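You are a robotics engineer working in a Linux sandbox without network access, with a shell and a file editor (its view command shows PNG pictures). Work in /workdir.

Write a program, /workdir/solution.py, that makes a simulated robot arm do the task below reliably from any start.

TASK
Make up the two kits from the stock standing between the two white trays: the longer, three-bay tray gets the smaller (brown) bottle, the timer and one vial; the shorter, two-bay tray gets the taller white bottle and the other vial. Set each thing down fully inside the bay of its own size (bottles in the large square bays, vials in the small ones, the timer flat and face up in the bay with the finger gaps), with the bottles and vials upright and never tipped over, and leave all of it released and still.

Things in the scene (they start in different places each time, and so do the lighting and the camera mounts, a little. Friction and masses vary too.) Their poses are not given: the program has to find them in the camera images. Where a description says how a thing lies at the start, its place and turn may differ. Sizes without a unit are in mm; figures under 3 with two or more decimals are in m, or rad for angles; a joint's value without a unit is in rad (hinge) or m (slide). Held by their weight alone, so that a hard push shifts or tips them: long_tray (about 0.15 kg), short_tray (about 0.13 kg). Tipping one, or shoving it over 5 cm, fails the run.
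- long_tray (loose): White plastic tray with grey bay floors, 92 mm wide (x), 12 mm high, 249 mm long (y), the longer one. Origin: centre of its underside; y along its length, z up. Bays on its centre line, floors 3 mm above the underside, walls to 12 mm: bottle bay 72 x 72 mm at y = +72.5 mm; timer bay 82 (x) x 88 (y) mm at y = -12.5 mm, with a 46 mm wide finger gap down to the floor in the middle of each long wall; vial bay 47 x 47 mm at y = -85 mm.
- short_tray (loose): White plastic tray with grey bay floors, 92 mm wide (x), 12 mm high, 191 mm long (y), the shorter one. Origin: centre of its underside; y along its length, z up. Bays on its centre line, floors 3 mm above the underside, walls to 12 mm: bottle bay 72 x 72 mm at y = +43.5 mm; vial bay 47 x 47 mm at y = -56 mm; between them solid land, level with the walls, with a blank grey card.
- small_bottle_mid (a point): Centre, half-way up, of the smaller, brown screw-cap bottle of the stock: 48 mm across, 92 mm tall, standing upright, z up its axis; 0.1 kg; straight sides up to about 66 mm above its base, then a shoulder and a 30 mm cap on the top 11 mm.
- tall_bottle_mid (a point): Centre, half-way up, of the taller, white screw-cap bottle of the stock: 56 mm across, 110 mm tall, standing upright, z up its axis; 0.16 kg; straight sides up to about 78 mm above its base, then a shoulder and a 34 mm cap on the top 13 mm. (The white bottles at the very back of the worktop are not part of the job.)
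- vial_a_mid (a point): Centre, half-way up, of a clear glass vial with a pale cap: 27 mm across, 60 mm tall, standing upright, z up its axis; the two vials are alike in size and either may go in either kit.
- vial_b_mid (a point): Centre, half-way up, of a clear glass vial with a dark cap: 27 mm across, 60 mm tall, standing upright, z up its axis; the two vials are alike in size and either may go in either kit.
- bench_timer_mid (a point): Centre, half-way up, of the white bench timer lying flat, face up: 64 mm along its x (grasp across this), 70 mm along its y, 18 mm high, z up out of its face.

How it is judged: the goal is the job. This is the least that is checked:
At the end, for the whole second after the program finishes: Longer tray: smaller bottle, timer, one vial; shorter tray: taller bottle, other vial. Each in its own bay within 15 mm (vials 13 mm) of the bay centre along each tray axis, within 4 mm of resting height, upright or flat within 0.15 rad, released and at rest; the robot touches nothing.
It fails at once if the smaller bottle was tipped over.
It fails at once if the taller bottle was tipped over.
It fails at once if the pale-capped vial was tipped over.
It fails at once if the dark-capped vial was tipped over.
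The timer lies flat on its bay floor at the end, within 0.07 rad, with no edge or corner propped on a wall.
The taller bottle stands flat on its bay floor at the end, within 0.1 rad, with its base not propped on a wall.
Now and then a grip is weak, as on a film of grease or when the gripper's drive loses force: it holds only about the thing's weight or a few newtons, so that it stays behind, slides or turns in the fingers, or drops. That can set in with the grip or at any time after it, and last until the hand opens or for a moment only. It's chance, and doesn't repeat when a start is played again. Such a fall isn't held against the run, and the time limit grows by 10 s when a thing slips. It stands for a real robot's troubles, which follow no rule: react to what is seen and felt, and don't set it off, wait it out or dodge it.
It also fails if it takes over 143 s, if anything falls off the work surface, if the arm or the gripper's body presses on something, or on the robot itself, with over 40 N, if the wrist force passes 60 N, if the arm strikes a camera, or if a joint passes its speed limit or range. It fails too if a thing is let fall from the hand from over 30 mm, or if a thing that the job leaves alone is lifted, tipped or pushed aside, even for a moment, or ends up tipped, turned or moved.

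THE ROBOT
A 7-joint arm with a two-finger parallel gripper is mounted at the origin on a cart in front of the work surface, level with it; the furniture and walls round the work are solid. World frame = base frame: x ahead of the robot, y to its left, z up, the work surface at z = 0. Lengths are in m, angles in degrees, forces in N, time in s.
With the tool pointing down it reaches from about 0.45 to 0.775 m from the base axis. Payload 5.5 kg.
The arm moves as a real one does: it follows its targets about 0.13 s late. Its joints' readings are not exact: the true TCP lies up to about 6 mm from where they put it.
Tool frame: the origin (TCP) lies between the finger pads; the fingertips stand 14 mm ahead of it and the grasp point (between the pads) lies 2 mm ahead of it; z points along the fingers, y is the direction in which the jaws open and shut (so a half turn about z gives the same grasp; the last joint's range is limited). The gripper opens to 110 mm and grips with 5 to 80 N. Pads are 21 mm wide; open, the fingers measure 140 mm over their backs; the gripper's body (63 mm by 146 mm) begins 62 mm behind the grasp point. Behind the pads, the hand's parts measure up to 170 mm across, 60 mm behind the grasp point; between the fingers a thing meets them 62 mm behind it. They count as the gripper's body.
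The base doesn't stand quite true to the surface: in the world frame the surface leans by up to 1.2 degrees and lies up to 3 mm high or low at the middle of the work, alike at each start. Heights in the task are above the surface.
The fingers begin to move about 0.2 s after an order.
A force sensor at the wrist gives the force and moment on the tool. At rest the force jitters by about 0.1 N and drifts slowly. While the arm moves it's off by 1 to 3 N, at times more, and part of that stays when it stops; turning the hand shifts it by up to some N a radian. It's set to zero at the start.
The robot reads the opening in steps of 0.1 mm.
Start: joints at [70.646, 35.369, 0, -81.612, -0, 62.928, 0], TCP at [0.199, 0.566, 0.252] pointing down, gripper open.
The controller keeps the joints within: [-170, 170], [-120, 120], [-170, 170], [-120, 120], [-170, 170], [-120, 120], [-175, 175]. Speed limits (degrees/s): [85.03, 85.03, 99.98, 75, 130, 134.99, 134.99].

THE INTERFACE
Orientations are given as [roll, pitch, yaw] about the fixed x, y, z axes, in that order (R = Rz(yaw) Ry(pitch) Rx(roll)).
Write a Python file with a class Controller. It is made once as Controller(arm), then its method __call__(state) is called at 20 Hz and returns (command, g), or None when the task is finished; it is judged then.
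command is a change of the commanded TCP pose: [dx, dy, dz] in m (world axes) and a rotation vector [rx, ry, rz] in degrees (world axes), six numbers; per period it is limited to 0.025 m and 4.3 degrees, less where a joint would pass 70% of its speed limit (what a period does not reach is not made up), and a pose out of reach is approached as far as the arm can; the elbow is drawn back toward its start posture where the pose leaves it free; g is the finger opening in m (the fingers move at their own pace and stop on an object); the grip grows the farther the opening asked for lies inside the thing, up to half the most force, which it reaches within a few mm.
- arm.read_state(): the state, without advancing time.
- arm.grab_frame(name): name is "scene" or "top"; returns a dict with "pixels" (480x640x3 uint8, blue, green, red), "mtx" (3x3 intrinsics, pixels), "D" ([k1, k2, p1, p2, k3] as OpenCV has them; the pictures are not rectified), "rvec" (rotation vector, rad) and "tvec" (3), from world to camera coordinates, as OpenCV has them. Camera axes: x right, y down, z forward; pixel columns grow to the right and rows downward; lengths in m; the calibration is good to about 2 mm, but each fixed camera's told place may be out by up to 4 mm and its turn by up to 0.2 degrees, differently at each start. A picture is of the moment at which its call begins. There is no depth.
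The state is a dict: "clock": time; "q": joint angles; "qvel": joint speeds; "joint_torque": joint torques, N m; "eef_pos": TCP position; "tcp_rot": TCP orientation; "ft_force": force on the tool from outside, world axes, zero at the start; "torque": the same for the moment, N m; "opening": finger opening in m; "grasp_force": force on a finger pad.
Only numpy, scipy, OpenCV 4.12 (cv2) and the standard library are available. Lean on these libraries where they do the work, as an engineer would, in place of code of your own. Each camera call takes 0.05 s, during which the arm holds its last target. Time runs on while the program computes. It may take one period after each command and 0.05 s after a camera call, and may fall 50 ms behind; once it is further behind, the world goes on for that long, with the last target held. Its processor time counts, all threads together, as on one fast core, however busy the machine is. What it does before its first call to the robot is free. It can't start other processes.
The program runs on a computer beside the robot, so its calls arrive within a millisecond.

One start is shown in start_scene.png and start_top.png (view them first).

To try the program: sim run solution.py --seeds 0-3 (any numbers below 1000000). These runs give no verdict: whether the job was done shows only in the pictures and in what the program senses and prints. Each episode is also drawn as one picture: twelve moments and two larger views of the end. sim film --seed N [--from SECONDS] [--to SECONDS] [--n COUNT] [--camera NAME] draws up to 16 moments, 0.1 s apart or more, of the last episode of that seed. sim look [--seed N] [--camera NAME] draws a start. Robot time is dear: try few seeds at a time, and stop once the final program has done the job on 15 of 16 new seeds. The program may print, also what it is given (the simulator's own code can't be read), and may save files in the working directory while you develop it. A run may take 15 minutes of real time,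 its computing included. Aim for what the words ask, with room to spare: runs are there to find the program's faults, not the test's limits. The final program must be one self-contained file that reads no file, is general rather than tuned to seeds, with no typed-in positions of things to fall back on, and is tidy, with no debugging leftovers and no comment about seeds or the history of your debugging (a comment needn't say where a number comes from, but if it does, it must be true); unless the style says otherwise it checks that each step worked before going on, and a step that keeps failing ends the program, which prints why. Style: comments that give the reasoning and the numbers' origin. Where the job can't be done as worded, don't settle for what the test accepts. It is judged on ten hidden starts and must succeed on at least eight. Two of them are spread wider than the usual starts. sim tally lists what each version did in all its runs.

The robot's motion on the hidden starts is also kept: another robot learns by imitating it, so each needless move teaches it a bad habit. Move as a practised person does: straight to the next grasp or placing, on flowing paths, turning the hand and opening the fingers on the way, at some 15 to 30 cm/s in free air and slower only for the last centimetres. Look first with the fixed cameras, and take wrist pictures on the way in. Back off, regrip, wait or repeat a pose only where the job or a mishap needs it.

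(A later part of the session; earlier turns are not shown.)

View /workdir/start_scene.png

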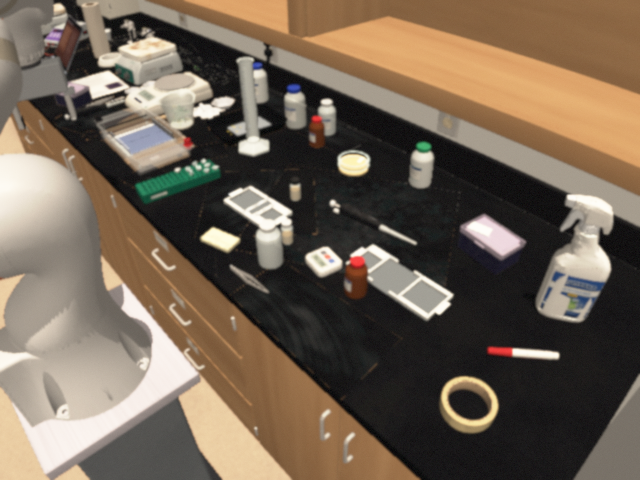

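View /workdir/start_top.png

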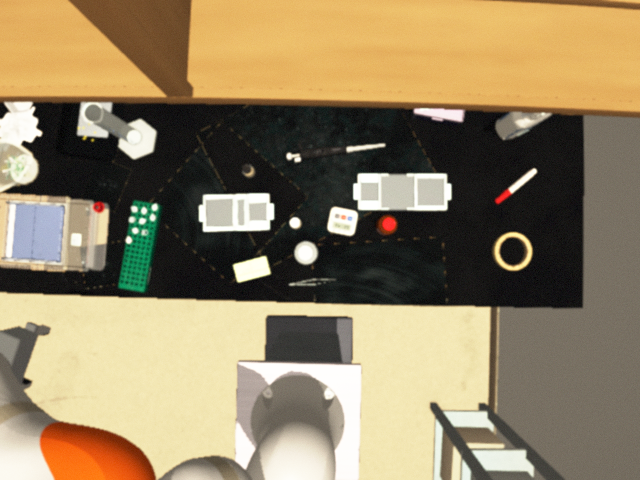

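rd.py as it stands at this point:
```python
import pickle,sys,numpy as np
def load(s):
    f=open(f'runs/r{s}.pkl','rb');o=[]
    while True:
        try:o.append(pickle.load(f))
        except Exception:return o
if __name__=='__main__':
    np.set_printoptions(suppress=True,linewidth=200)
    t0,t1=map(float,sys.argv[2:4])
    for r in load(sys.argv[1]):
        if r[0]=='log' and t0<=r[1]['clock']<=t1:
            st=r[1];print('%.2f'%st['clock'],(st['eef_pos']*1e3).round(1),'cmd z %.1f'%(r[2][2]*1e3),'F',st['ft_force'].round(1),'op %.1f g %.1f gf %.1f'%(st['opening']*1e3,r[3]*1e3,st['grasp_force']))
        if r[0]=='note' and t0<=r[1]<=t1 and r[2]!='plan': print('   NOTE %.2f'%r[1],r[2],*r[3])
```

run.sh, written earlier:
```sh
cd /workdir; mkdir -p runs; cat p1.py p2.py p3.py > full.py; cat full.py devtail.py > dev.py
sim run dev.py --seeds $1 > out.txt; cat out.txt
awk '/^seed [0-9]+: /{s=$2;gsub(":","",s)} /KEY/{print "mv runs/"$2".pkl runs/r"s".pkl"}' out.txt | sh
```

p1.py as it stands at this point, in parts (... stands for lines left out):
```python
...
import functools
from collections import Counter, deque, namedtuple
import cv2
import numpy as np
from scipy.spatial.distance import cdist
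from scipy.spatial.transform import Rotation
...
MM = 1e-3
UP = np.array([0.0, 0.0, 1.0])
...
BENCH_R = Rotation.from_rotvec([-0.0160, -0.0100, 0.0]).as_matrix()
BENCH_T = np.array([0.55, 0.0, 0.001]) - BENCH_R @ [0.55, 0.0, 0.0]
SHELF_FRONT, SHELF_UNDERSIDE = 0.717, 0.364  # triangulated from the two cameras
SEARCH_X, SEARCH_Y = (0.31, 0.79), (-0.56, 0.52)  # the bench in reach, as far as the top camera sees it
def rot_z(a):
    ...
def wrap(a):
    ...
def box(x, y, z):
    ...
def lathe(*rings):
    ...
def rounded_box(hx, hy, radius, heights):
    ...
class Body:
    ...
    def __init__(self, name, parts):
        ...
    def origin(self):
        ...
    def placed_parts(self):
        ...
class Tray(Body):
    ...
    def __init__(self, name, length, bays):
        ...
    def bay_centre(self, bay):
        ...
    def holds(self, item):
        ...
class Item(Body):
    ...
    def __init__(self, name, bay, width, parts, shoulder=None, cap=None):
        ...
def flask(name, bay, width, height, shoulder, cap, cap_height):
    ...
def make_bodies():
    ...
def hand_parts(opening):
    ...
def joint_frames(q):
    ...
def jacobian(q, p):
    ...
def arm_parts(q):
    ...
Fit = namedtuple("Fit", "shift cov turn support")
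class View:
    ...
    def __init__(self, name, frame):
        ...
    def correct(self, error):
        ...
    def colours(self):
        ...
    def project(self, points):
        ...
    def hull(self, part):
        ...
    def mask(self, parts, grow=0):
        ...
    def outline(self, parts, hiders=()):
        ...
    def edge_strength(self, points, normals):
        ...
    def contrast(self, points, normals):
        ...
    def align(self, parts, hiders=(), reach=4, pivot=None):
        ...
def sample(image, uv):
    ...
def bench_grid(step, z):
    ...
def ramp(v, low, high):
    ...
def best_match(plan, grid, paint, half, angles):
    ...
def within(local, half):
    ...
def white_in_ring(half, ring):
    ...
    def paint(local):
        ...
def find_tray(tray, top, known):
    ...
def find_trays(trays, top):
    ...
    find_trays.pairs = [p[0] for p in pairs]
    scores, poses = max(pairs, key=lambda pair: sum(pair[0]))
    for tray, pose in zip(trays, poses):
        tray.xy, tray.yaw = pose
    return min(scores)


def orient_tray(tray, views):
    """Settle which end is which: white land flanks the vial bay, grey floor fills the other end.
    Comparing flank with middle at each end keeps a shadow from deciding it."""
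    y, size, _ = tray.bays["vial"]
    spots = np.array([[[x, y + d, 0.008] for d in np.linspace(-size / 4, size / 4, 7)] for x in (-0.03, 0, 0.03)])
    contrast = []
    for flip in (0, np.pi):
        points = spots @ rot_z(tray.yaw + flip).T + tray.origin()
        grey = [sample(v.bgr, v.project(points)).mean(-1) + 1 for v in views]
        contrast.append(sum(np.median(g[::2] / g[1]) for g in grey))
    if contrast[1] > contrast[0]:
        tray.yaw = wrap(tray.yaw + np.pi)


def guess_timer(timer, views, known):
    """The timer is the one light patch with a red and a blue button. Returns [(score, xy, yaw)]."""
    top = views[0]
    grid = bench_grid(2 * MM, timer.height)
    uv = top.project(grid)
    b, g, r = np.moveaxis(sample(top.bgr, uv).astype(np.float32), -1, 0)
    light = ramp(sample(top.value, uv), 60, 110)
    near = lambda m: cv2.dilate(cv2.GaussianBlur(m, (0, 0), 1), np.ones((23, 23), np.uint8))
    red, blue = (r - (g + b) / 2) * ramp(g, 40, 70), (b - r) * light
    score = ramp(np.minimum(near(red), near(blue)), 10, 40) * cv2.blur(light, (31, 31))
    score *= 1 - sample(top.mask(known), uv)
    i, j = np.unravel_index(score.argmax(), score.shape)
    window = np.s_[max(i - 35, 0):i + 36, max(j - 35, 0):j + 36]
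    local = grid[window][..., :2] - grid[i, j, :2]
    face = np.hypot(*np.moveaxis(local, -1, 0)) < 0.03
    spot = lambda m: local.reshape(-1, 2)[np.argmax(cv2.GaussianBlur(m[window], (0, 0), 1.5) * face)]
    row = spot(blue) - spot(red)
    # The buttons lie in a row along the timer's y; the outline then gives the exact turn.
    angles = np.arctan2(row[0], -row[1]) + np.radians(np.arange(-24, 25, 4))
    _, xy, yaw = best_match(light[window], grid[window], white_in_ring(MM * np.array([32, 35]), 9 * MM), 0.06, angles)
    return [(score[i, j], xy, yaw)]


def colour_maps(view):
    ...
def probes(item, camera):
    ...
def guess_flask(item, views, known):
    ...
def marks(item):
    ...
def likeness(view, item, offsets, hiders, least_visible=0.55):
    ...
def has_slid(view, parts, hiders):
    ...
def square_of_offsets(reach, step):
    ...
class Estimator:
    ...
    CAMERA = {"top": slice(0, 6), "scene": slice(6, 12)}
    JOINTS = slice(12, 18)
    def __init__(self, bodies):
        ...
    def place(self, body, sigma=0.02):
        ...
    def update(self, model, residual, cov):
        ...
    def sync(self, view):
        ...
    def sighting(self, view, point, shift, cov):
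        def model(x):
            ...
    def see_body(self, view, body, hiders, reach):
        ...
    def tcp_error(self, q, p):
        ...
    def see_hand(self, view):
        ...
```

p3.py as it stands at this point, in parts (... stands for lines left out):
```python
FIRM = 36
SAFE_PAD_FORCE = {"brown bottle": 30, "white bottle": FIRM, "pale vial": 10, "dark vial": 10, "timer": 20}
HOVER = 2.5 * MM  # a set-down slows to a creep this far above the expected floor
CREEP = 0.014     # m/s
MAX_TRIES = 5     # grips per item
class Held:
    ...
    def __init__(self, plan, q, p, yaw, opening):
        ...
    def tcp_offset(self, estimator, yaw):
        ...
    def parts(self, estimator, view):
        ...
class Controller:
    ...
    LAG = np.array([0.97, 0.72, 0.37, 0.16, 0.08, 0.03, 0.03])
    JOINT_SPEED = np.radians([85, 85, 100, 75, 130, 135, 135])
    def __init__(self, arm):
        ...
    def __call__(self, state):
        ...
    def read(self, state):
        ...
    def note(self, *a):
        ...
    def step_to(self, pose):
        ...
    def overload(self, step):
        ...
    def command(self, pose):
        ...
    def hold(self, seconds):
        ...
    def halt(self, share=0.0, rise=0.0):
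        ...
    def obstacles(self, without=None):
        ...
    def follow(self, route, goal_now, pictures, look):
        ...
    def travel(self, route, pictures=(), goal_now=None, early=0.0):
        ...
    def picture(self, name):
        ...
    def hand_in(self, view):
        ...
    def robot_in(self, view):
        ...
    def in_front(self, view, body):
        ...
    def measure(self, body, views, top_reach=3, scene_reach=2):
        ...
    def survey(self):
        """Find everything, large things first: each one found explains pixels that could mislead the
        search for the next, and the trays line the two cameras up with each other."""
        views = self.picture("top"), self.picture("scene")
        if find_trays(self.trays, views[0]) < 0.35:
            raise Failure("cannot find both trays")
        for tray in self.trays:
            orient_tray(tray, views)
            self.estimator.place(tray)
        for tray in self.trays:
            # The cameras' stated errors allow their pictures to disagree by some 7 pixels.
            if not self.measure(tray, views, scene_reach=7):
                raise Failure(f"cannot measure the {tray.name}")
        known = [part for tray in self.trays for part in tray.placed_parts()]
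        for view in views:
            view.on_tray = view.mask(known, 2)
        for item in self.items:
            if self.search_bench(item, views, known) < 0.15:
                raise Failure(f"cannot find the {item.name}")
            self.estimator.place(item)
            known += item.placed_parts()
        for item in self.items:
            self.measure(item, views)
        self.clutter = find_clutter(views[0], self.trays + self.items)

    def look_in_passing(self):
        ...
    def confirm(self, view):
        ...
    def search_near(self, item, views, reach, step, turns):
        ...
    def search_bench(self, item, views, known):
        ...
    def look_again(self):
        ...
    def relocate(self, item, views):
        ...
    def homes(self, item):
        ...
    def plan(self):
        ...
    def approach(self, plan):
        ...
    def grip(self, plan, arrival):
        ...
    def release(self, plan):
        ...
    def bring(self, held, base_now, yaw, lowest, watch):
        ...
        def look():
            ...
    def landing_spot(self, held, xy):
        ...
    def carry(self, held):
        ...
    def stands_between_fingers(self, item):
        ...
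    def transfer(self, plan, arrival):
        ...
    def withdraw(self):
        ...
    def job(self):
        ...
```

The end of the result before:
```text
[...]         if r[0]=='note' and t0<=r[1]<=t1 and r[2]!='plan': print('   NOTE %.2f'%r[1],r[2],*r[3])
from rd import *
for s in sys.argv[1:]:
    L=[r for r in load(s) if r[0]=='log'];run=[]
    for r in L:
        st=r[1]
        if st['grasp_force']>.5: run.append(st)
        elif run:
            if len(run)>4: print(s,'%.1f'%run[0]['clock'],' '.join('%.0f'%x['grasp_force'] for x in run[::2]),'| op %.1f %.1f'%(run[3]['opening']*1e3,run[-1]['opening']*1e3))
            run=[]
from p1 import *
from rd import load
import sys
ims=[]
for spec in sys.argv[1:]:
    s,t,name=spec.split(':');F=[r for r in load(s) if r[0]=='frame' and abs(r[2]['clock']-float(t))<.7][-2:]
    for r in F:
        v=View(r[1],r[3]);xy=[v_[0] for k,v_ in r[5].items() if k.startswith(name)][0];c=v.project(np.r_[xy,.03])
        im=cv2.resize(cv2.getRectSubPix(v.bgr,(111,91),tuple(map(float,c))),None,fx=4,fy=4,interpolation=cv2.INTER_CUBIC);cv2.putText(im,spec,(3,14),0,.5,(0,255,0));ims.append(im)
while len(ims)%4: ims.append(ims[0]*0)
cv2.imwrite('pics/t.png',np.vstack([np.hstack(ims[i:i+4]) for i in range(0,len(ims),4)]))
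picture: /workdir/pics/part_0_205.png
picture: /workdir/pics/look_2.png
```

```bash
cd /workdir && bash run.sh 205
```

View /workdir/pics/look_2.png

```text
seed 205: ran (35.05 s, 0.85 s of it while the program computed)
  peaks (forces smoothed over 0.04 s; joint_speed as a share of its limit): {'wrist_N': 27.86, 'joint_speed': 0.64}
  printed:
    KEY 72de000e
    0.10 plan white bottle -> short tray cost 4.2 pick [515.6 205.5] place [ 610.8 -264.2] yaw [75. 75.] tilt 0 gap 12
    7.20 touch [-0.4  0.7 -0. ]
    7.50 plan dark vial -> short tray cost 0.9 pick [ 460.9 -331.1] place [ 599. -363.] yaw [45. 45.] tilt 0 gap 12
    7.50 lost [-0.3  0.6 -0. ]
    9.40 lost [-0.2  0.4  0. ]
    10.35 slip 9.6 False 0.0269 0.64
    The dark vial is slipping: putting it down.
    11.20 touch [-0.2  0.3 -0.3]
    11.50 outcome seated False
    11.55 between 0.94
    11.60 lost [-0.3  0.3 -0. ]
    13.55 touch [-0.2  0.2 -0.2]
    13.85 plan timer -> long tray cost 3.6 pick [ 535.  -104.6] place [620.3 218.2] yaw [86. 85.] tilt 0 gap 12
    16.15 lost [-0.3  0.3  0. ]
    18.95 touch [-0.4  0.2  7.7]
    The timer stands too high: putting it down.
    20.50 touch [-0.1  0.1 -0.9]
    20.80 outcome seated False
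    20.85 between 0.95
    22.65 touch [-0.6  0.3  8.5]
    The timer stands too high: putting it down.
    24.10 touch [-0.2  0.1  0.5]
    24.40 outcome seated False
    24.45 between 0.95
    25.20 slip 14.5 False 0.0002 0.0
    The timer is slipping: putting it down.
    25.50 touch [0.  0.2 3. ]
    25.80 outcome seated False
    25.85 between 0.95
    27.70 touch [-0.3  0.4  5.8]
    The timer stands too high: putting it down.
    29.30 touch [-0.1  0.1 -1.8]
    29.60 outcome seated False
    29.65 between 0.95
    31.50 touch [-0.3  0.4  5.8]
    The timer stands too high: putting it down.
    33.15 touch [-0.1  0.2 -2.3]
    33.45 outcome seated False
    33.50 between 0.95
    Stopped: the timer could not be placed in 5 tries
seed 205 drawn, picture: /workdir/pics/film_89_205.png
1 run
```

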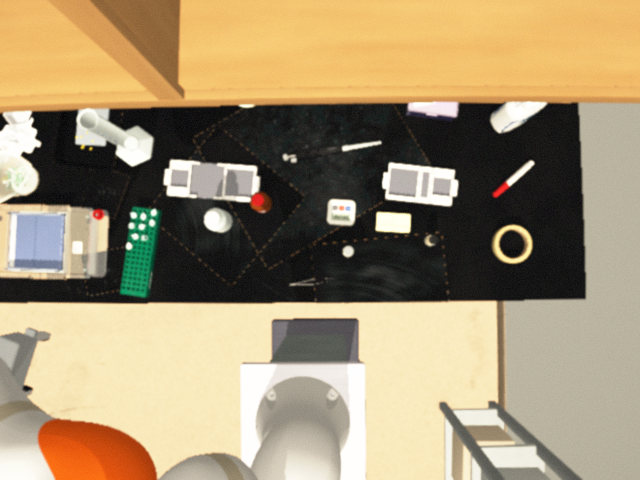

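```bash
cd /workdir && cat > ov.py <<'EOF'
from full import *
from rd import load
import sys
L=load(sys.argv[1]);F=[r for r in L if r[0]=='frame']
st=F[3][5];print(st); print(F[3][4][:18].round(4))
trays,items=make_bodies()
for b in trays+items: b.xy,b.z,b.yaw=st[b.name]
ims=[]
for r in F[:2]:
    v=View(r[1],r[3]);v.correct(F[3][4][Estimator.CAMERA[r[1]]])
    t=trays[0];c=v.project(t.origin());k=8
    im=cv2.resize(cv2.getRectSubPix(v.bgr,(141,81),tuple(map(float,c))),None,fx=k,fy=k,interpolation=cv2.INTER_CUBIC)
    for y,w,l in t.bays.values():
        P=np.array([[a*w/2,y+b*l/2,.012] for a,b in((1,1),(1,-1),(-1,-1),(-1,1))])@rot_z(t.yaw).T+t.origin()
        cv2.polylines(im,[((v.project(P)-c+[70.5,40.5])*k).astype(np.int32)],True,(0,255,0))
    ims.append(im)
cv2.imwrite('pics/t.png',np.vstack(ims))
EOF
python3 ov.py 205; python3 rd.py 205 18.3 19.1
```

View /workdir/pics/t.png

```text
{'long tray': (array([0.62420798, 0.23158142]), 0.0, np.float64(-0.09087661832162375)), 'short tray': (array([ 0.60801924, -0.30692723]), 0.0, np.float64(-0.11929272186493182)), 'brown bottle': (array([0.56341725, 0.09931972]), 0.0, np.float64(1.6160655280825026e-08)), 'white bottle': (array([0.51825151, 0.20652999]), 0.0, np.float64(4.733139631680456e-08)), 'timer': (array([ 0.53744471, -0.10387826]), 0.0, np.float64(-0.07574818844721995)), 'pale vial': (array([ 0.43750405, -0.11955984]), 0.0, np.float64(-1.8292140353271777e-08)), 'dark vial': (array([ 0.46310449, -0.33058279]), 0.0, np.float64(-6.73233960259564e-10))}
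[-0.0007  0.     -0.0001  0.      0.0008  0.001   0.0001 -0.001  -0.001
 -0.0008  0.0007 -0.001   0.0013  0.0024  0.0013 -0.0026  0.0006  0.0007]
   NOTE 18.30 hand [-0.23428094 -0.43679441]
18.35 [565.2 200.6  48.4] cmd z 49.1 F [ 0.4  1.3 -1. ] op 62.8 g 58.0 gf 40.0
18.40 [572.6 203.5  48.3] cmd z 49.1 F [-1.   0.3 -1.3] op 62.8 g 63.0 gf 40.0
18.45 [581.5 206.4  48.4] cmd z 49.0 F [-0.   0.3 -0.7] op 62.8 g 63.0 gf 40.0
18.50 [590.6 209.4  48.5] cmd z 48.3 F [ 0.5  1.1 -0.8] op 62.8 g 63.0 gf 40.0
18.55 [599.2 211.8  48.6] cmd z 46.6 F [ 1.5  0.3 -0.4] op 62.8 g 63.0 gf 40.0
18.60 [606.6 213.8  48.4] cmd z 43.7 F [ 2.1  0.4 -0.5] op 62.8 g 63.0 gf 40.0
18.65 [612.5 215.2  47.7] cmd z 39.9 F [1.9 0.3 0.3] op 63.2 g 63.0 gf 17.0
18.70 [616.9 216.3  46.2] cmd z 35.7 F [1.6 0.6 0.4] op 63.2 g 63.0 gf 14.1
18.75 [619.9 216.9  43.7] cmd z 31.6 F [ 1.2  0.4 -0.1] op 63.2 g 63.0 gf 13.5
18.80 [621.6 217.2  40.5] cmd z 28.3 F [1.  0.1 0.2] op 63.2 g 63.0 gf 13.4
18.85 [622.5 217.3  36.8] cmd z 25.6 F [ 0.4  0.1 -0.2] op 63.2 g 63.0 gf 13.4
18.90 [622.9 217.3  33.1] cmd z 23.8 F [ 0.8 -0.3 -0.7] op 63.2 g 63.0 gf 13.4
   NOTE 18.95 touch [-0.4  0.2  7.7]
18.95 [623.1 217.4  29.8] cmd z 30.3 F [0.5 1.8 6.1] op 63.4 g 63.0 gf 14.1
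   NOTE 19.00 route h 0.050 len 0.09/0.09 T 1.26 lead 0.20 ov 0.37
19.00 [623.3 217.5  27.5] cmd z 30.7 F [-3.1  1.1 22.3] op 63.4 g 63.0 gf 16.5
19.05 [623.2 217.6  27.7] cmd z 33.2 F [ 0.9  0.8 -0. ] op 63.4 g 63.0 gf 14.9
19.10 [623.  217.5  28.8] cmd z 38.1 F [ 0.2  0.  -1.1] op 63.4 g 63.0 gf 14.8
```

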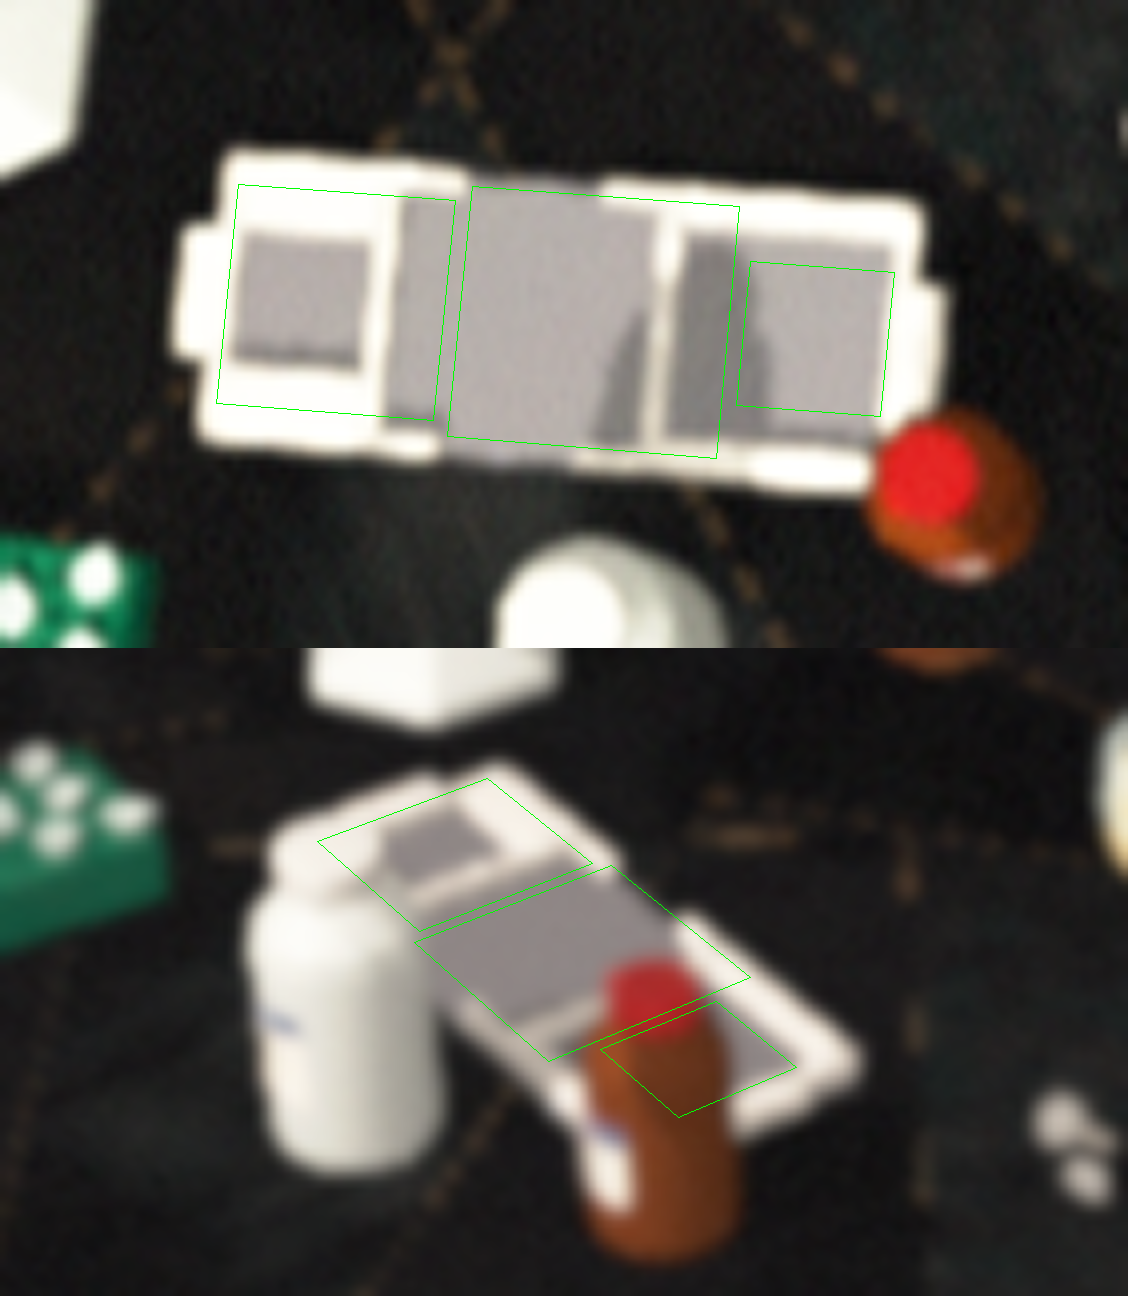

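```bash
cd /workdir && cat > ed.py <<'EOF'
s=open('p1.py').read()
a=s.index('def orient_tray'); b=s.index('def guess_timer')
s=s[:a]+'''def rim_evidence(tray, views):
    """From -1 to 1: how well white walls border grey floors along the rims of the tray's bays. Each
    point's vote is bounded, so that a bottle in front or a shadow cannot outweigh the rest."""
    rims, outward, along = [], [], np.linspace(-0.4, 0.4, 15)
    for y, wide, long in tray.bays.values():
        for n in np.array([[1, 0], [-1, 0], [0, 1], [0, -1]]):
            rims.append((n / 2 + np.outer(along, n[::-1])) * [wide, long] + [0, y])
            outward.append(np.tile(n, (len(along), 1)))
    rims, outward = np.vstack(rims), np.vstack(outward)
    votes = []
    for view in views:
        wall, floor = (sample(view.value, view.project(
            np.c_[rims + d * outward, np.full(len(rims), tray.height)] @ rot_z(tray.yaw).T + tray.origin()))
            for d in (2 * MM, -7 * MM))
        votes.append(np.tanh(8 * np.log((wall + 1) / (floor + 1))))
    return np.mean(votes)


def orient_tray(tray, views):
    """The outline is the same from both ends; the bays settle which end is which."""
    as_found = rim_evidence(tray, views)
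    tray.yaw = wrap(tray.yaw + np.pi)
    if rim_evidence(tray, views) < as_found:
        tray.yaw = wrap(tray.yaw + np.pi)


'''+s[b:]
open('p1.py','w').write(s)
EOF
python3 ed.py; cat fake2.py; ls data runs | tr '\n' ' '; sim film --seed 205 --from 30 --to 33.3 --n 8
```

```text
import sys,pickle,time,numpy as np
exec(open('p1.py').read()+open('p2.py').read()+open('p3.py').read())
TT=[];DD=[]
def dry(c):
    out=[];pl=c.plan()
    for p in pl:
        p=nearest_half_turn(p,c.pose[3]);it=p.item
        r=Route(c.pose,p.pick,(c.g,p.width+2*p.gap),c.obstacles())
        g=p.pick[2];r2=Route(p.pick,p.place+[0,0,.003,0,0],(p.width,p.width),c.obstacles(it),(it,g,p.turn),CARRY+g,.22)
        room=clearance([p.pick],p.width+2*p.gap,c.obstacles(it)).min()
        h=r2.height-g;TT.append(r.duration+r2.duration);DD.append(r2.track[1][-1]/np.linalg.norm(r2.goal[:2]-r2.start[:2]))
        if p.cost>6 or h>.05 or room<.005 or p.drop>0 or p.width==.07 or abs(p.pick[3]-c.pose[3])>1.7: out.append('%s c%.1f h%.0f room%.0f w%.0f drop%.0f tilt%.0f dyaw%.0f'%(it.name,p.cost,h*1e3,room*1e3,p.width*1e3,p.drop*1e3,np.degrees(p.pick[4]),np.degrees(p.pick[3]-c.pose[3])))
        c.pose=p.place;c.g=p.width+2*RELEASE_GAP;it.xy,it.z,it.yaw=p.place[:2],FLOOR,p.place[3]+p.turn
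    return out
def make(s):
    d=pickle.load(open(f'data/s{s}.pkl','rb'))
    class A:
        def read_state(a): return d['state']
        def grab_frame(a,n): return d[n][0]
    return Controller(A())
if __name__=='__main__':
  ims=[];ALL=[]
  for s in [int(a) for a in sys.argv[1:]]:
    c=make(s);sc=[];c.note=lambda k,*a: sc.append('%.2f/%.2f'%a[1:]) if k=='score' else None
    try:
        c.survey();v=c.first['top'];im=cv2.resize(v.bgr[90:320,140:520],None,fx=1.25,fy=1.25)
        for q in v.project(c.clutter): cv2.circle(im,tuple(((q-[140,90])*1.25).astype(int)),0,(255,0,255))
        for b in c.trays+c.items:
            for q in v.outline(b.placed_parts())[0]: cv2.circle(im,tuple(((q-[140,90])*1.25+.6).astype(int)),0,(0,255,0))
        for t in c.trays: cv2.circle(im,tuple(((v.project(np.r_[t.bay_centre('vial'),0])-[140,90])*1.25).astype(int)),3,(0,0,255),-1)
        cv2.putText(im,str(s),(5,20),0,.7,(0,255,255),2);ims.append(im)
        ALL.append([[*b.xy,np.degrees(wrap(b.yaw,np.pi))] for b in c.trays+c.items])
        print(s,*sc,*dry(c))
    except Failure as e: print(s,'FAIL',e)
  while len(ims)%4: ims.append(ims[0]*0)
  for k in range(0,len(ims),20): cv2.imwrite(f'pics/t{k//20}.png',np.vstack([np.hstack(ims[i:i+4]) for i in range(k,min(k+20,len(ims)),4)]))
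  np.set_printoptions(suppress=True,precision=3);print(np.c_[np.min(ALL,0),np.max(ALL,0)])
  print('time',np.mean(TT)*5,'detour',np.percentile(DD,[50,75,90,100]))
data: probe0.0665.pkl s0.pkl s1.pkl s10.pkl s100.pkl s101.pkl s102.pkl s103.pkl s104.pkl s105.pkl s106.pkl s107.pkl s108.pkl s109.pkl s11.pkl s110.pkl s111.pkl s112.pkl s113.pkl s114.pkl s115.pkl s116.pkl s117.pkl s118.pkl s119.pkl s120.pkl s121.pkl s122.pkl s123.pkl s124.pkl s125.pkl s126.pkl s127.pkl s128.pkl s129.pkl s130.pkl s131.pkl s132.pkl s133.pkl s134.pkl s135.pkl s136.pkl s137.pkl s138.pkl s139.pkl s2.pkl s3.pkl s5.pkl s6.pkl s7.pkl s8.pkl s9.pkl shelf0.0665.pkl  runs: r0.pkl r1.pkl r10.pkl r101.pkl r104.pkl r11.pkl r12.pkl r13.pkl r139.pkl r14.pkl r2.pkl r205.pkl r3.pkl r4.pkl r5.pkl r6.pkl r7.pkl r8.pkl r9.pkl picture: /workdir/pics/part_1_205.png
```

```bash
cd /workdir && cat > t20.py <<'EOF'
from fake2 import *
import fake2,glob,re
from rd import load
L=load(205);F=[r for r in L if r[0]=='frame']
pickle.dump({'state':F[0][2],'top':[F[0][3]],'scene':[F[1][3]]},open('data/s205.pkl','wb'))
rows=[]
o=fake2.orient_tray
def spy(t,views):
    r=[]
    for v in (views,views[:1],views[1:]):
        a=rim_evidence(t,v);t.yaw+=np.pi;b=rim_evidence(t,v);t.yaw-=np.pi;r.append(a-b)
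    o(t,views);rows.append((s,t.name,*(np.array(r)*np.sign(r[0])).round(2),round(np.degrees(t.yaw))))
fake2.orient_tray=spy
for f in sorted(glob.glob('data/s[0-9]*.pkl')):
    s=int(re.findall(r'\d+',f)[0]);c=make(s);c.survey()
for n in('long tray','short tray'):
    R=[r for r in rows if r[1]==n];A=np.array([r[2:] for r in R],float)
    print(n,len(R),'min',A.min(0),'median',np.median(A,0),'abs yaw',np.abs(A[:,3]).min(),np.abs(A[:,3]).max());print(sorted(R,key=lambda r:r[2])[:3])
EOF
python3 t20.py
```

View /workdir/pics/part_1_205.png

```text
long tray 52 min [ 9.00000036e-02  7.99999982e-02 -3.60000014e-01 -1.80000000e+02] median [   0.44499999    0.52999997    0.345      -170.        ] abs yaw 170.0 180.0
[(130, 'long tray', np.float32(0.09), np.float32(0.36), np.float32(-0.19), -180), (114, 'long tray', np.float32(0.1), np.float32(0.35), np.float32(-0.15), -175), (123, 'long tray', np.float32(0.17), np.float32(0.71), np.float32(-0.36), 175)]
short tray 52 min [  0.06   0.25  -0.28 -10.  ] median [0.47999999 0.595      0.37       0.        ] abs yaw 0.0 10.0
[(130, 'short tray', np.float32(0.06), np.float32(0.39), np.float32(-0.28), 0), (118, 'short tray', np.float32(0.16), np.float32(0.6), np.float32(-0.27), 5), (103, 'short tray', np.float32(0.18), np.float32(0.45), np.float32(-0.09), 0)]
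```

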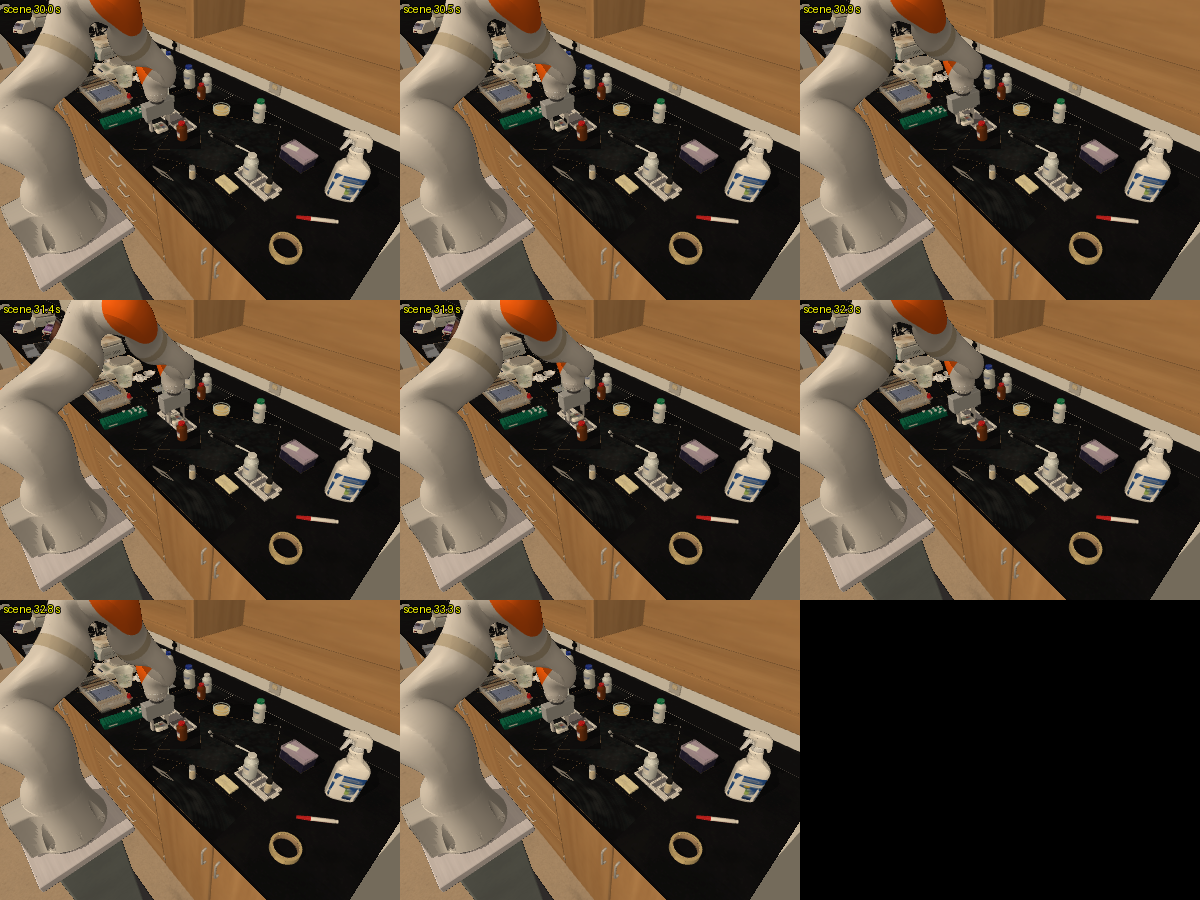

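```bash
cd /workdir && cat > ed.py <<'EOF'
def sub(f,a,b):
    s=open(f).read(); assert s.count(a)==1,(f,a,s.count(a)); open(f,'w').write(s.replace(a,b))
sub('p3.py',"""            orient_tray(tray, views)
            self.estimator.place(tray)
""","""            self.estimator.place(tray)
            self.estimator.see_body(views[0], tray, [], reach=3)
            orient_tray(tray, views[0])
""")
s=open('p1.py').read()
a=s.index('def rim_evidence'); b=s.index('def guess_timer')
s=s[:a]+'''def rim_evidence(tray, top):
    """From -1 to 1: how well white walls border grey floors along the rims of the tray's bays. Each
    point's vote is bounded, so that a bottle in front or a shadow cannot outweigh the rest."""
    rims, outward, along = [], [], np.linspace(-0.4, 0.4, 15)
    for y, wide, long in tray.bays.values():
        for n in np.array([[1, 0], [-1, 0], [0, 1], [0, -1]]):
            rims.append(np.c_[(n / 2 + np.outer(along, n[::-1])) * [wide, long] + [0, y], tray.height + 0 * along])
            outward.append(np.tile([*n, 0], (len(along), 1)))
    rims, outward = (np.vstack(a) @ rot_z(tray.yaw).T for a in (rims, outward))
    wall, floor = (sample(top.value, top.project(tray.origin() + rims + d * outward)) + 1 for d in (2 * MM, -7 * MM))
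    return np.tanh(8 * np.log(wall / floor)).mean()


def orient_tray(tray, top):
    """The outline is the same from both ends; the bays settle which end is which."""
    as_found = rim_evidence(tray, top)
    tray.yaw = wrap(tray.yaw + np.pi)
    if rim_evidence(tray, top) < as_found:
        tray.yaw = wrap(tray.yaw + np.pi)


'''+s[b:]
open('p1.py','w').write(s)
sub('t20.py',"""    for v in (views,views[:1],views[1:]):
        a=rim_evidence(t,v);t.yaw+=np.pi;b=rim_evidence(t,v);t.yaw-=np.pi;r.append(a-b)
    o(t,views);rows.append((s,t.name,*(np.array(r)*np.sign(r[0])).round(2)""","""    v=views;a=rim_evidence(t,v);t.yaw+=np.pi;b=rim_evidence(t,v);t.yaw-=np.pi;r=[abs(a-b),max(a,b),min(a,b)]
    o(t,views);rows.append((s,t.name,*np.array(r,float).round(2)""")
EOF
python3 ed.py; python3 t20.py
```

```text
Traceback (most recent call last):
  File "/workdir/t20.py", line 14, in <module>
    s=int(re.findall(r'\d+',f)[0]);c=make(s);c.survey()
                                             ~~~~~~~~^^
  File "<string>", line 1152, in survey
fake2.Failure: cannot measure the short tray
```

```bash
cd /workdir && sed -i 's/c=make(s);c.survey()/c=make(s)\n    try: c.survey()\n    except Failure as e: print(s,e,rows[-2:])/' t20.py && python3 t20.py
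```

```text
0 cannot measure the short tray [(0, 'long tray', np.float64(0.62), np.float64(0.8), np.float64(0.17), -173), (0, 'short tray', np.float64(0.02), np.float64(0.16), np.float64(0.13), -175)]
1 cannot measure the short tray [(1, 'long tray', np.float64(0.66), np.float64(0.82), np.float64(0.16), -172), (1, 'short tray', np.float64(0.0), np.float64(0.35), np.float64(0.35), 0)]
10 cannot measure the short tray [(10, 'long tray', np.float64(0.63), np.float64(0.79), np.float64(0.16), 174), (10, 'short tray', np.float64(0.0), np.float64(0.24), np.float64(0.24), 5)]
100 cannot measure the short tray [(100, 'long tray', np.float64(0.63), np.float64(0.79), np.float64(0.16), 172), (100, 'short tray', np.float64(0.06), np.float64(0.23), np.float64(0.17), -175)]
101 cannot measure the short tray [(101, 'long tray', np.float64(0.58), np.float64(0.76), np.float64(0.18), -179), (101, 'short tray', np.float64(0.04), np.float64(0.32), np.float64(0.29), -180)]
102 cannot measure the short tray [(102, 'long tray', np.float64(0.63), np.float64(0.79), np.float64(0.16), 176), (102, 'short tray', np.float64(0.04), np.float64(0.26), np.float64(0.22), -180)]
103 cannot measure the short tray [(103, 'long tray', np.float64(0.53), np.float64(0.67), np.float64(0.14), -174), (103, 'short tray', np.float64(0.03), np.float64(0.26), np.float64(0.24), 0)]
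104 cannot measure the short tray [(104, 'long tray', np.float64(0.65), np.float64(0.82), np.float64(0.17), 174), (104, 'short tray', np.float64(0.03), np.float64(0.25), np.float64(0.23), 0)]
105 cannot measure the short tray [(105, 'long tray', np.float64(0.53), np.float64(0.67), np.float64(0.14), 176), (105, 'short tray', np.float64(0.07), np.float64(0.26), np.float64(0.19), 5)]
106 cannot measure the short tray [(106, 'long tray', np.float64(0.68), np.float64(0.82), np.float64(0.14), 179), (106, 'short tray', np.float64(0.01), np.float64(0.19), np.float64(0.17), 175)]
107 cannot measure the short tray [(107, 'long tray', np.float64(0.61), np.float64(0.72), np.float64(0.11), -176), (107, 'short tray', np.float64(0.07), np.float64(0.31), np.float64(0.24), 10)]
108 cannot measure the short tray [(108, 'long tray', np.float64(0.65), np.float64(0.82), np.float64(0.17), -172), (108, 'short tray', np.float64(0.03), np.float64(0.25), np.float64(0.23), 0)]
109 cannot measure the short tray [(109, 'long tray', np.float64(0.44), np.float64(0.56), np.float64(0.11), 177), (109, 'short tray', np.float64(0.05), np.float64(0.27), np.float64(0.22), 0)]
11 cannot measure the short tray [(11, 'long tray', np.float64(0.65), np.float64(0.86), np.float64(0.21), 172), (11, 'short tray', np.float64(0.04), np.float64(0.29), np.float64(0.24), -5)]
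110 cannot measure the short tray [(110, 'long tray', np.float64(0.64), np.float64(0.82), np.float64(0.18), -180), (110, 'short tray', np.float64(0.04), np.float64(-0.01), np.float64(-0.05), -175)]
111 cannot measure the short tray [(111, 'long tray', np.float64(0.61), np.float64(0.85), np.float64(0.24), -177), (111, 'short tray', np.float64(0.04), np.float64(0.16), np.float64(0.12), -170)]
112 cannot measure the short tray [(112, 'long tray', np.float64(0.65), np.float64(0.83), np.float64(0.18), 172), (112, 'short tray', np.float64(0.02), np.float64(0.3), np.float64(0.28), -5)]
113 cannot measure the short tray [(113, 'long tray', np.float64(0.51), np.float64(0.59), np.float64(0.09), -178), (113, 'short tray', np.float64(0.01), np.float64(0.28), np.float64(0.27), 175)]
114 cannot measure the short tray [(114, 'long tray', np.float64(0.39), np.float64(0.5), np.float64(0.11), -177), (114, 'short tray', np.float64(0.01), np.float64(0.42), np.float64(0.42), 0)]
115 cannot measure the short tray [(115, 'long tray', np.float64(0.61), np.float64(0.79), np.float64(0.18), -175), (115, 'short tray', np.float64(0.01), np.float64(0.36), np.float64(0.34), 0)]
116 cannot measure the short tray [(116, 'long tray', np.float64(0.59), np.float64(0.72), np.float64(0.14), -172), (116, 'short tray', np.float64(0.0), np.float64(0.37), np.float64(0.37), 0)]
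117 cannot measure the short tray [(117, 'long tray', np.float64(0.66), np.float64(0.81), np.float64(0.15), 178), (117, 'short tray', np.float64(0.03), np.float64(0.3), np.float64(0.27), 0)]
118 cannot measure the short tray [(118, 'long tray', np.float64(0.6), np.float64(0.75), np.float64(0.15), 174), (118, 'short tray', np.float64(0.06), np.float64(0.35), np.float64(0.29), -175)]
119 cannot measure the short tray [(119, 'long tray', np.float64(0.53), np.float64(0.65), np.float64(0.12), 174), (119, 'short tray', np.float64(0.03), np.float64(0.23), np.float64(0.21), -10)]
120 cannot measure the short tray [(120, 'long tray', np.float64(0.36), np.float64(0.44), np.float64(0.09), 174), (120, 'short tray', np.float64(0.01), np.float64(0.32), np.float64(0.31), 0)]
121 cannot measure the short tray [(121, 'long tray', np.float64(0.64), np.float64(0.84), np.float64(0.2), -179), (121, 'short tray', np.float64(0.01), np.float64(0.2), np.float64(0.19), -180)]
122 cannot measure the short tray [(122, 'long tray', np.float64(0.61), np.float64(0.75), np.float64(0.14), 175), (122, 'short tray', np.float64(0.03), np.float64(0.24), np.float64(0.21), -5)]
123 cannot measure the short tray [(123, 'long tray', np.float64(0.68), np.float64(0.84), np.float64(0.16), 174), (123, 'short tray', np.float64(0.02), np.float64(0.13), np.float64(0.11), -5)]
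124 cannot measure the short tray [(124, 'long tray', np.float64(0.49), np.float64(0.61), np.float64(0.13), -178), (124, 'short tray', np.float64(0.06), np.float64(0.18), np.float64(0.12), 0)]
125 cannot measure the short tray [(125, 'long tray', np.float64(0.52), np.float64(0.67), np.float64(0.15), 175), (125, 'short tray', np.float64(0.1), np.float64(0.31), np.float64(0.2), -175)]
126 cannot measure the short tray [(126, 'long tray', np.float64(0.48), np.float64(0.61), np.float64(0.13), -172), (126, 'short tray', np.float64(0.04), np.float64(0.26), np.float64(0.22), -170)]
127 cannot measure the short tray [(127, 'long tray', np.float64(0.64), np.float64(0.81), np.float64(0.17), -173), (127, 'short tray', np.float64(0.03), np.float64(0.22), np.float64(0.18), -175)]
128 cannot measure the short tray [(128, 'long tray', np.float64(0.67), np.float64(0.84), np.float64(0.17), 178), (128, 'short tray', np.float64(0.05), np.float64(0.24), np.float64(0.18), -175)]
129 cannot measure the short tray [(129, 'long tray', np.float64(0.65), np.float64(0.81), np.float64(0.16), -173), (129, 'short tray', np.float64(0.01), np.float64(0.43), np.float64(0.42), 0)]
130 cannot measure the short tray [(130, 'long tray', np.float64(0.38), np.float64(0.48), np.float64(0.11), 179), (130, 'short tray', np.float64(0.04), np.float64(0.38), np.float64(0.34), 0)]
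131 cannot measure the short tray [(131, 'long tray', np.float64(0.65), np.float64(0.8), np.float64(0.14), 176), (131, 'short tray', np.float64(0.11), np.float64(0.3), np.float64(0.19), 170)]
132 cannot measure the short tray [(132, 'long tray', np.float64(0.69), np.float64(0.84), np.float64(0.16), -173), (132, 'short tray', np.float64(0.02), np.float64(0.26), np.float64(0.24), 10)]
133 cannot measure the short tray [(133, 'long tray', np.float64(0.69), np.float64(0.85), np.float64(0.17), -179), (133, 'short tray', np.float64(0.03), np.float64(0.33), np.float64(0.29), 5)]
134 cannot measure the short tray [(134, 'long tray', np.float64(0.59), np.float64(0.77), np.float64(0.17), -175), (134, 'short tray', np.float64(0.03), np.float64(0.31), np.float64(0.28), 0)]
135 cannot measure the short tray [(135, 'long tray', np.float64(0.61), np.float64(0.82), np.float64(0.21), -172), (135, 'short tray', np.float64(0.01), np.float64(0.2), np.float64(0.19), 0)]
136 cannot measure the short tray [(136, 'long tray', np.float64(0.44), np.float64(0.53), np.float64(0.09), 178), (136, 'short tray', np.float64(0.0), np.float64(0.35), np.float64(0.34), 175)]
137 cannot measure the short tray [(137, 'long tray', np.float64(0.34), np.float64(0.42), np.float64(0.08), -178), (137, 'short tray', np.float64(0.01), np.float64(0.37), np.float64(0.37), 0)]
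138 cannot measure the short tray [(138, 'long tray', np.float64(0.59), np.float64(0.74), np.float64(0.16), -172), (138, 'short tray', np.float64(0.02), np.float64(0.17), np.float64(0.15), -5)]
139 cannot measure the short tray [(139, 'long tray', np.float64(0.72), np.float64(0.7), np.float64(-0.02), 173), (139, 'short tray', np.float64(0.03), np.float64(0.31), np.float64(0.28), -5)]
2 cannot measure the short tray [(2, 'long tray', np.float64(0.49), np.float64(0.64), np.float64(0.15), 173), (2, 'short tray', np.float64(0.01), np.float64(0.26), np.float64(0.26), 170)]
205 cannot measure the short tray [(205, 'long tray', np.float64(0.74), np.float64(0.84), np.float64(0.1), 175), (205, 'short tray', np.float64(0.01), np.float64(0.16), np.float64(0.15), -5)]
3 cannot measure the short tray [(3, 'long tray', np.float64(0.37), np.float64(0.45), np.float64(0.09), -179), (3, 'short tray', np.float64(0.06), np.float64(0.19), np.float64(0.13), -5)]
5 cannot measure the short tray [(5, 'long tray', np.float64(0.56), np.float64(0.69), np.float64(0.13), 173), (5, 'short tray', np.float64(0.04), np.float64(0.43), np.float64(0.39), -5)]
6 cannot measure the short tray [(6, 'long tray', np.float64(0.62), np.float64(0.75), np.float64(0.13), 178), (6, 'short tray', np.float64(0.06), np.float64(0.41), np.float64(0.35), 175)]
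7 cannot measure the short tray [(7, 'long tray', np.float64(0.58), np.float64(0.75), np.float64(0.17), -176), (7, 'short tray', np.float64(0.01), np.float64(0.29), np.float64(0.27), -175)]
8 cannot measure the short tray [(8, 'long tray', np.float64(0.14), np.float64(0.15), np.float64(0.02), -173), (8, 'short tray', np.float64(0.02), np.float64(0.35), np.float64(0.33), -175)]
9 cannot measure the short tray [(9, 'long tray', np.float64(0.45), np.float64(0.56), np.float64(0.11), -176), (9, 'short tray', np.float64(0.08), np.float64(0.18), np.float64(0.1), 5)]
long tray 52 min [ 1.4e-01  1.5e-01 -2.0e-02 -1.8e+02] median [ 6.10e-01  7.55e-01  1.50e-01 -1.72e+02] abs yaw 172.0 180.0
[(8, 'long tray', np.float64(0.14), np.float64(0.15), np.float64(0.02), -173), (137, 'long tray', np.float64(0.34), np.float64(0.42), np.float64(0.08), -178), (120, 'long tray', np.float64(0.36), np.float64(0.44), np.float64(0.09), 174)]
short tray 52 min [ 0.0e+00 -1.0e-02 -5.0e-02 -1.8e+02] median [0.03  0.265 0.24  0.   ] abs yaw 0.0 180.0
[(1, 'short tray', np.float64(0.0), np.float64(0.35), np.float64(0.35), 0), (10, 'short tray', np.float64(0.0), np.float64(0.24), np.float64(0.24), 5), (116, 'short tray', np.float64(0.0), np.float64(0.37), np.float64(0.37), 0)]
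```

```bash
cd /workdir && cat > ed.py <<'EOF'
def sub(f,a,b):
    s=open(f).read(); assert s.count(a)==1,(f,a,s.count(a)); open(f,'w').write(s.replace(a,b))
sub('p3.py',"""            self.estimator.see_body(views[0], tray, [], reach=3)
            orient_tray(tray, views[0])
        for tray in self.trays:
""","""        for tray in self.trays:
            self.estimator.see_body(views[0], tray, [], reach=3)
            orient_tray(tray, views[0])
""")
EOF
python3 ed.py; python3 t20.py; python3 - <<'EOF'
import pickle,cv2,numpy as np
o=[]
for s in (8,137):
    d=pickle.load(open(f'/workdir/data/s{s}.pkl','rb'))
    o.append(np.hstack([cv2.resize(d['top'][0]['pixels'][120:300,140:500],None,fx=2.5,fy=2.5),cv2.resize(d['scene'][0]['pixels'][170:350,180:460],None,fx=2.5,fy=2.5)]))
cv2.imwrite('/workdir/pics/t.png',np.vstack(o))
EOF
```

View /workdir/pics/t.png

```text
long tray 52 min [ 1.4e-01  1.5e-01 -2.0e-02 -1.8e+02] median [ 6.10e-01  7.55e-01  1.50e-01 -1.72e+02] abs yaw 172.0 180.0
[(8, 'long tray', np.float64(0.14), np.float64(0.15), np.float64(0.02), -173), (137, 'long tray', np.float64(0.34), np.float64(0.42), np.float64(0.08), -178), (120, 'long tray', np.float64(0.36), np.float64(0.44), np.float64(0.09), 174)]
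short tray 52 min [ 0.28  0.38  0.09 -8.  ] median [0.62  0.905 0.285 0.   ] abs yaw 0.0 8.0
[(8, 'short tray', np.float64(0.28), np.float64(0.38), np.float64(0.09), 7), (109, 'short tray', np.float64(0.39), np.float64(0.55), np.float64(0.16), 0), (114, 'short tray', np.float64(0.39), np.float64(0.56), np.float64(0.17), 0)]
```

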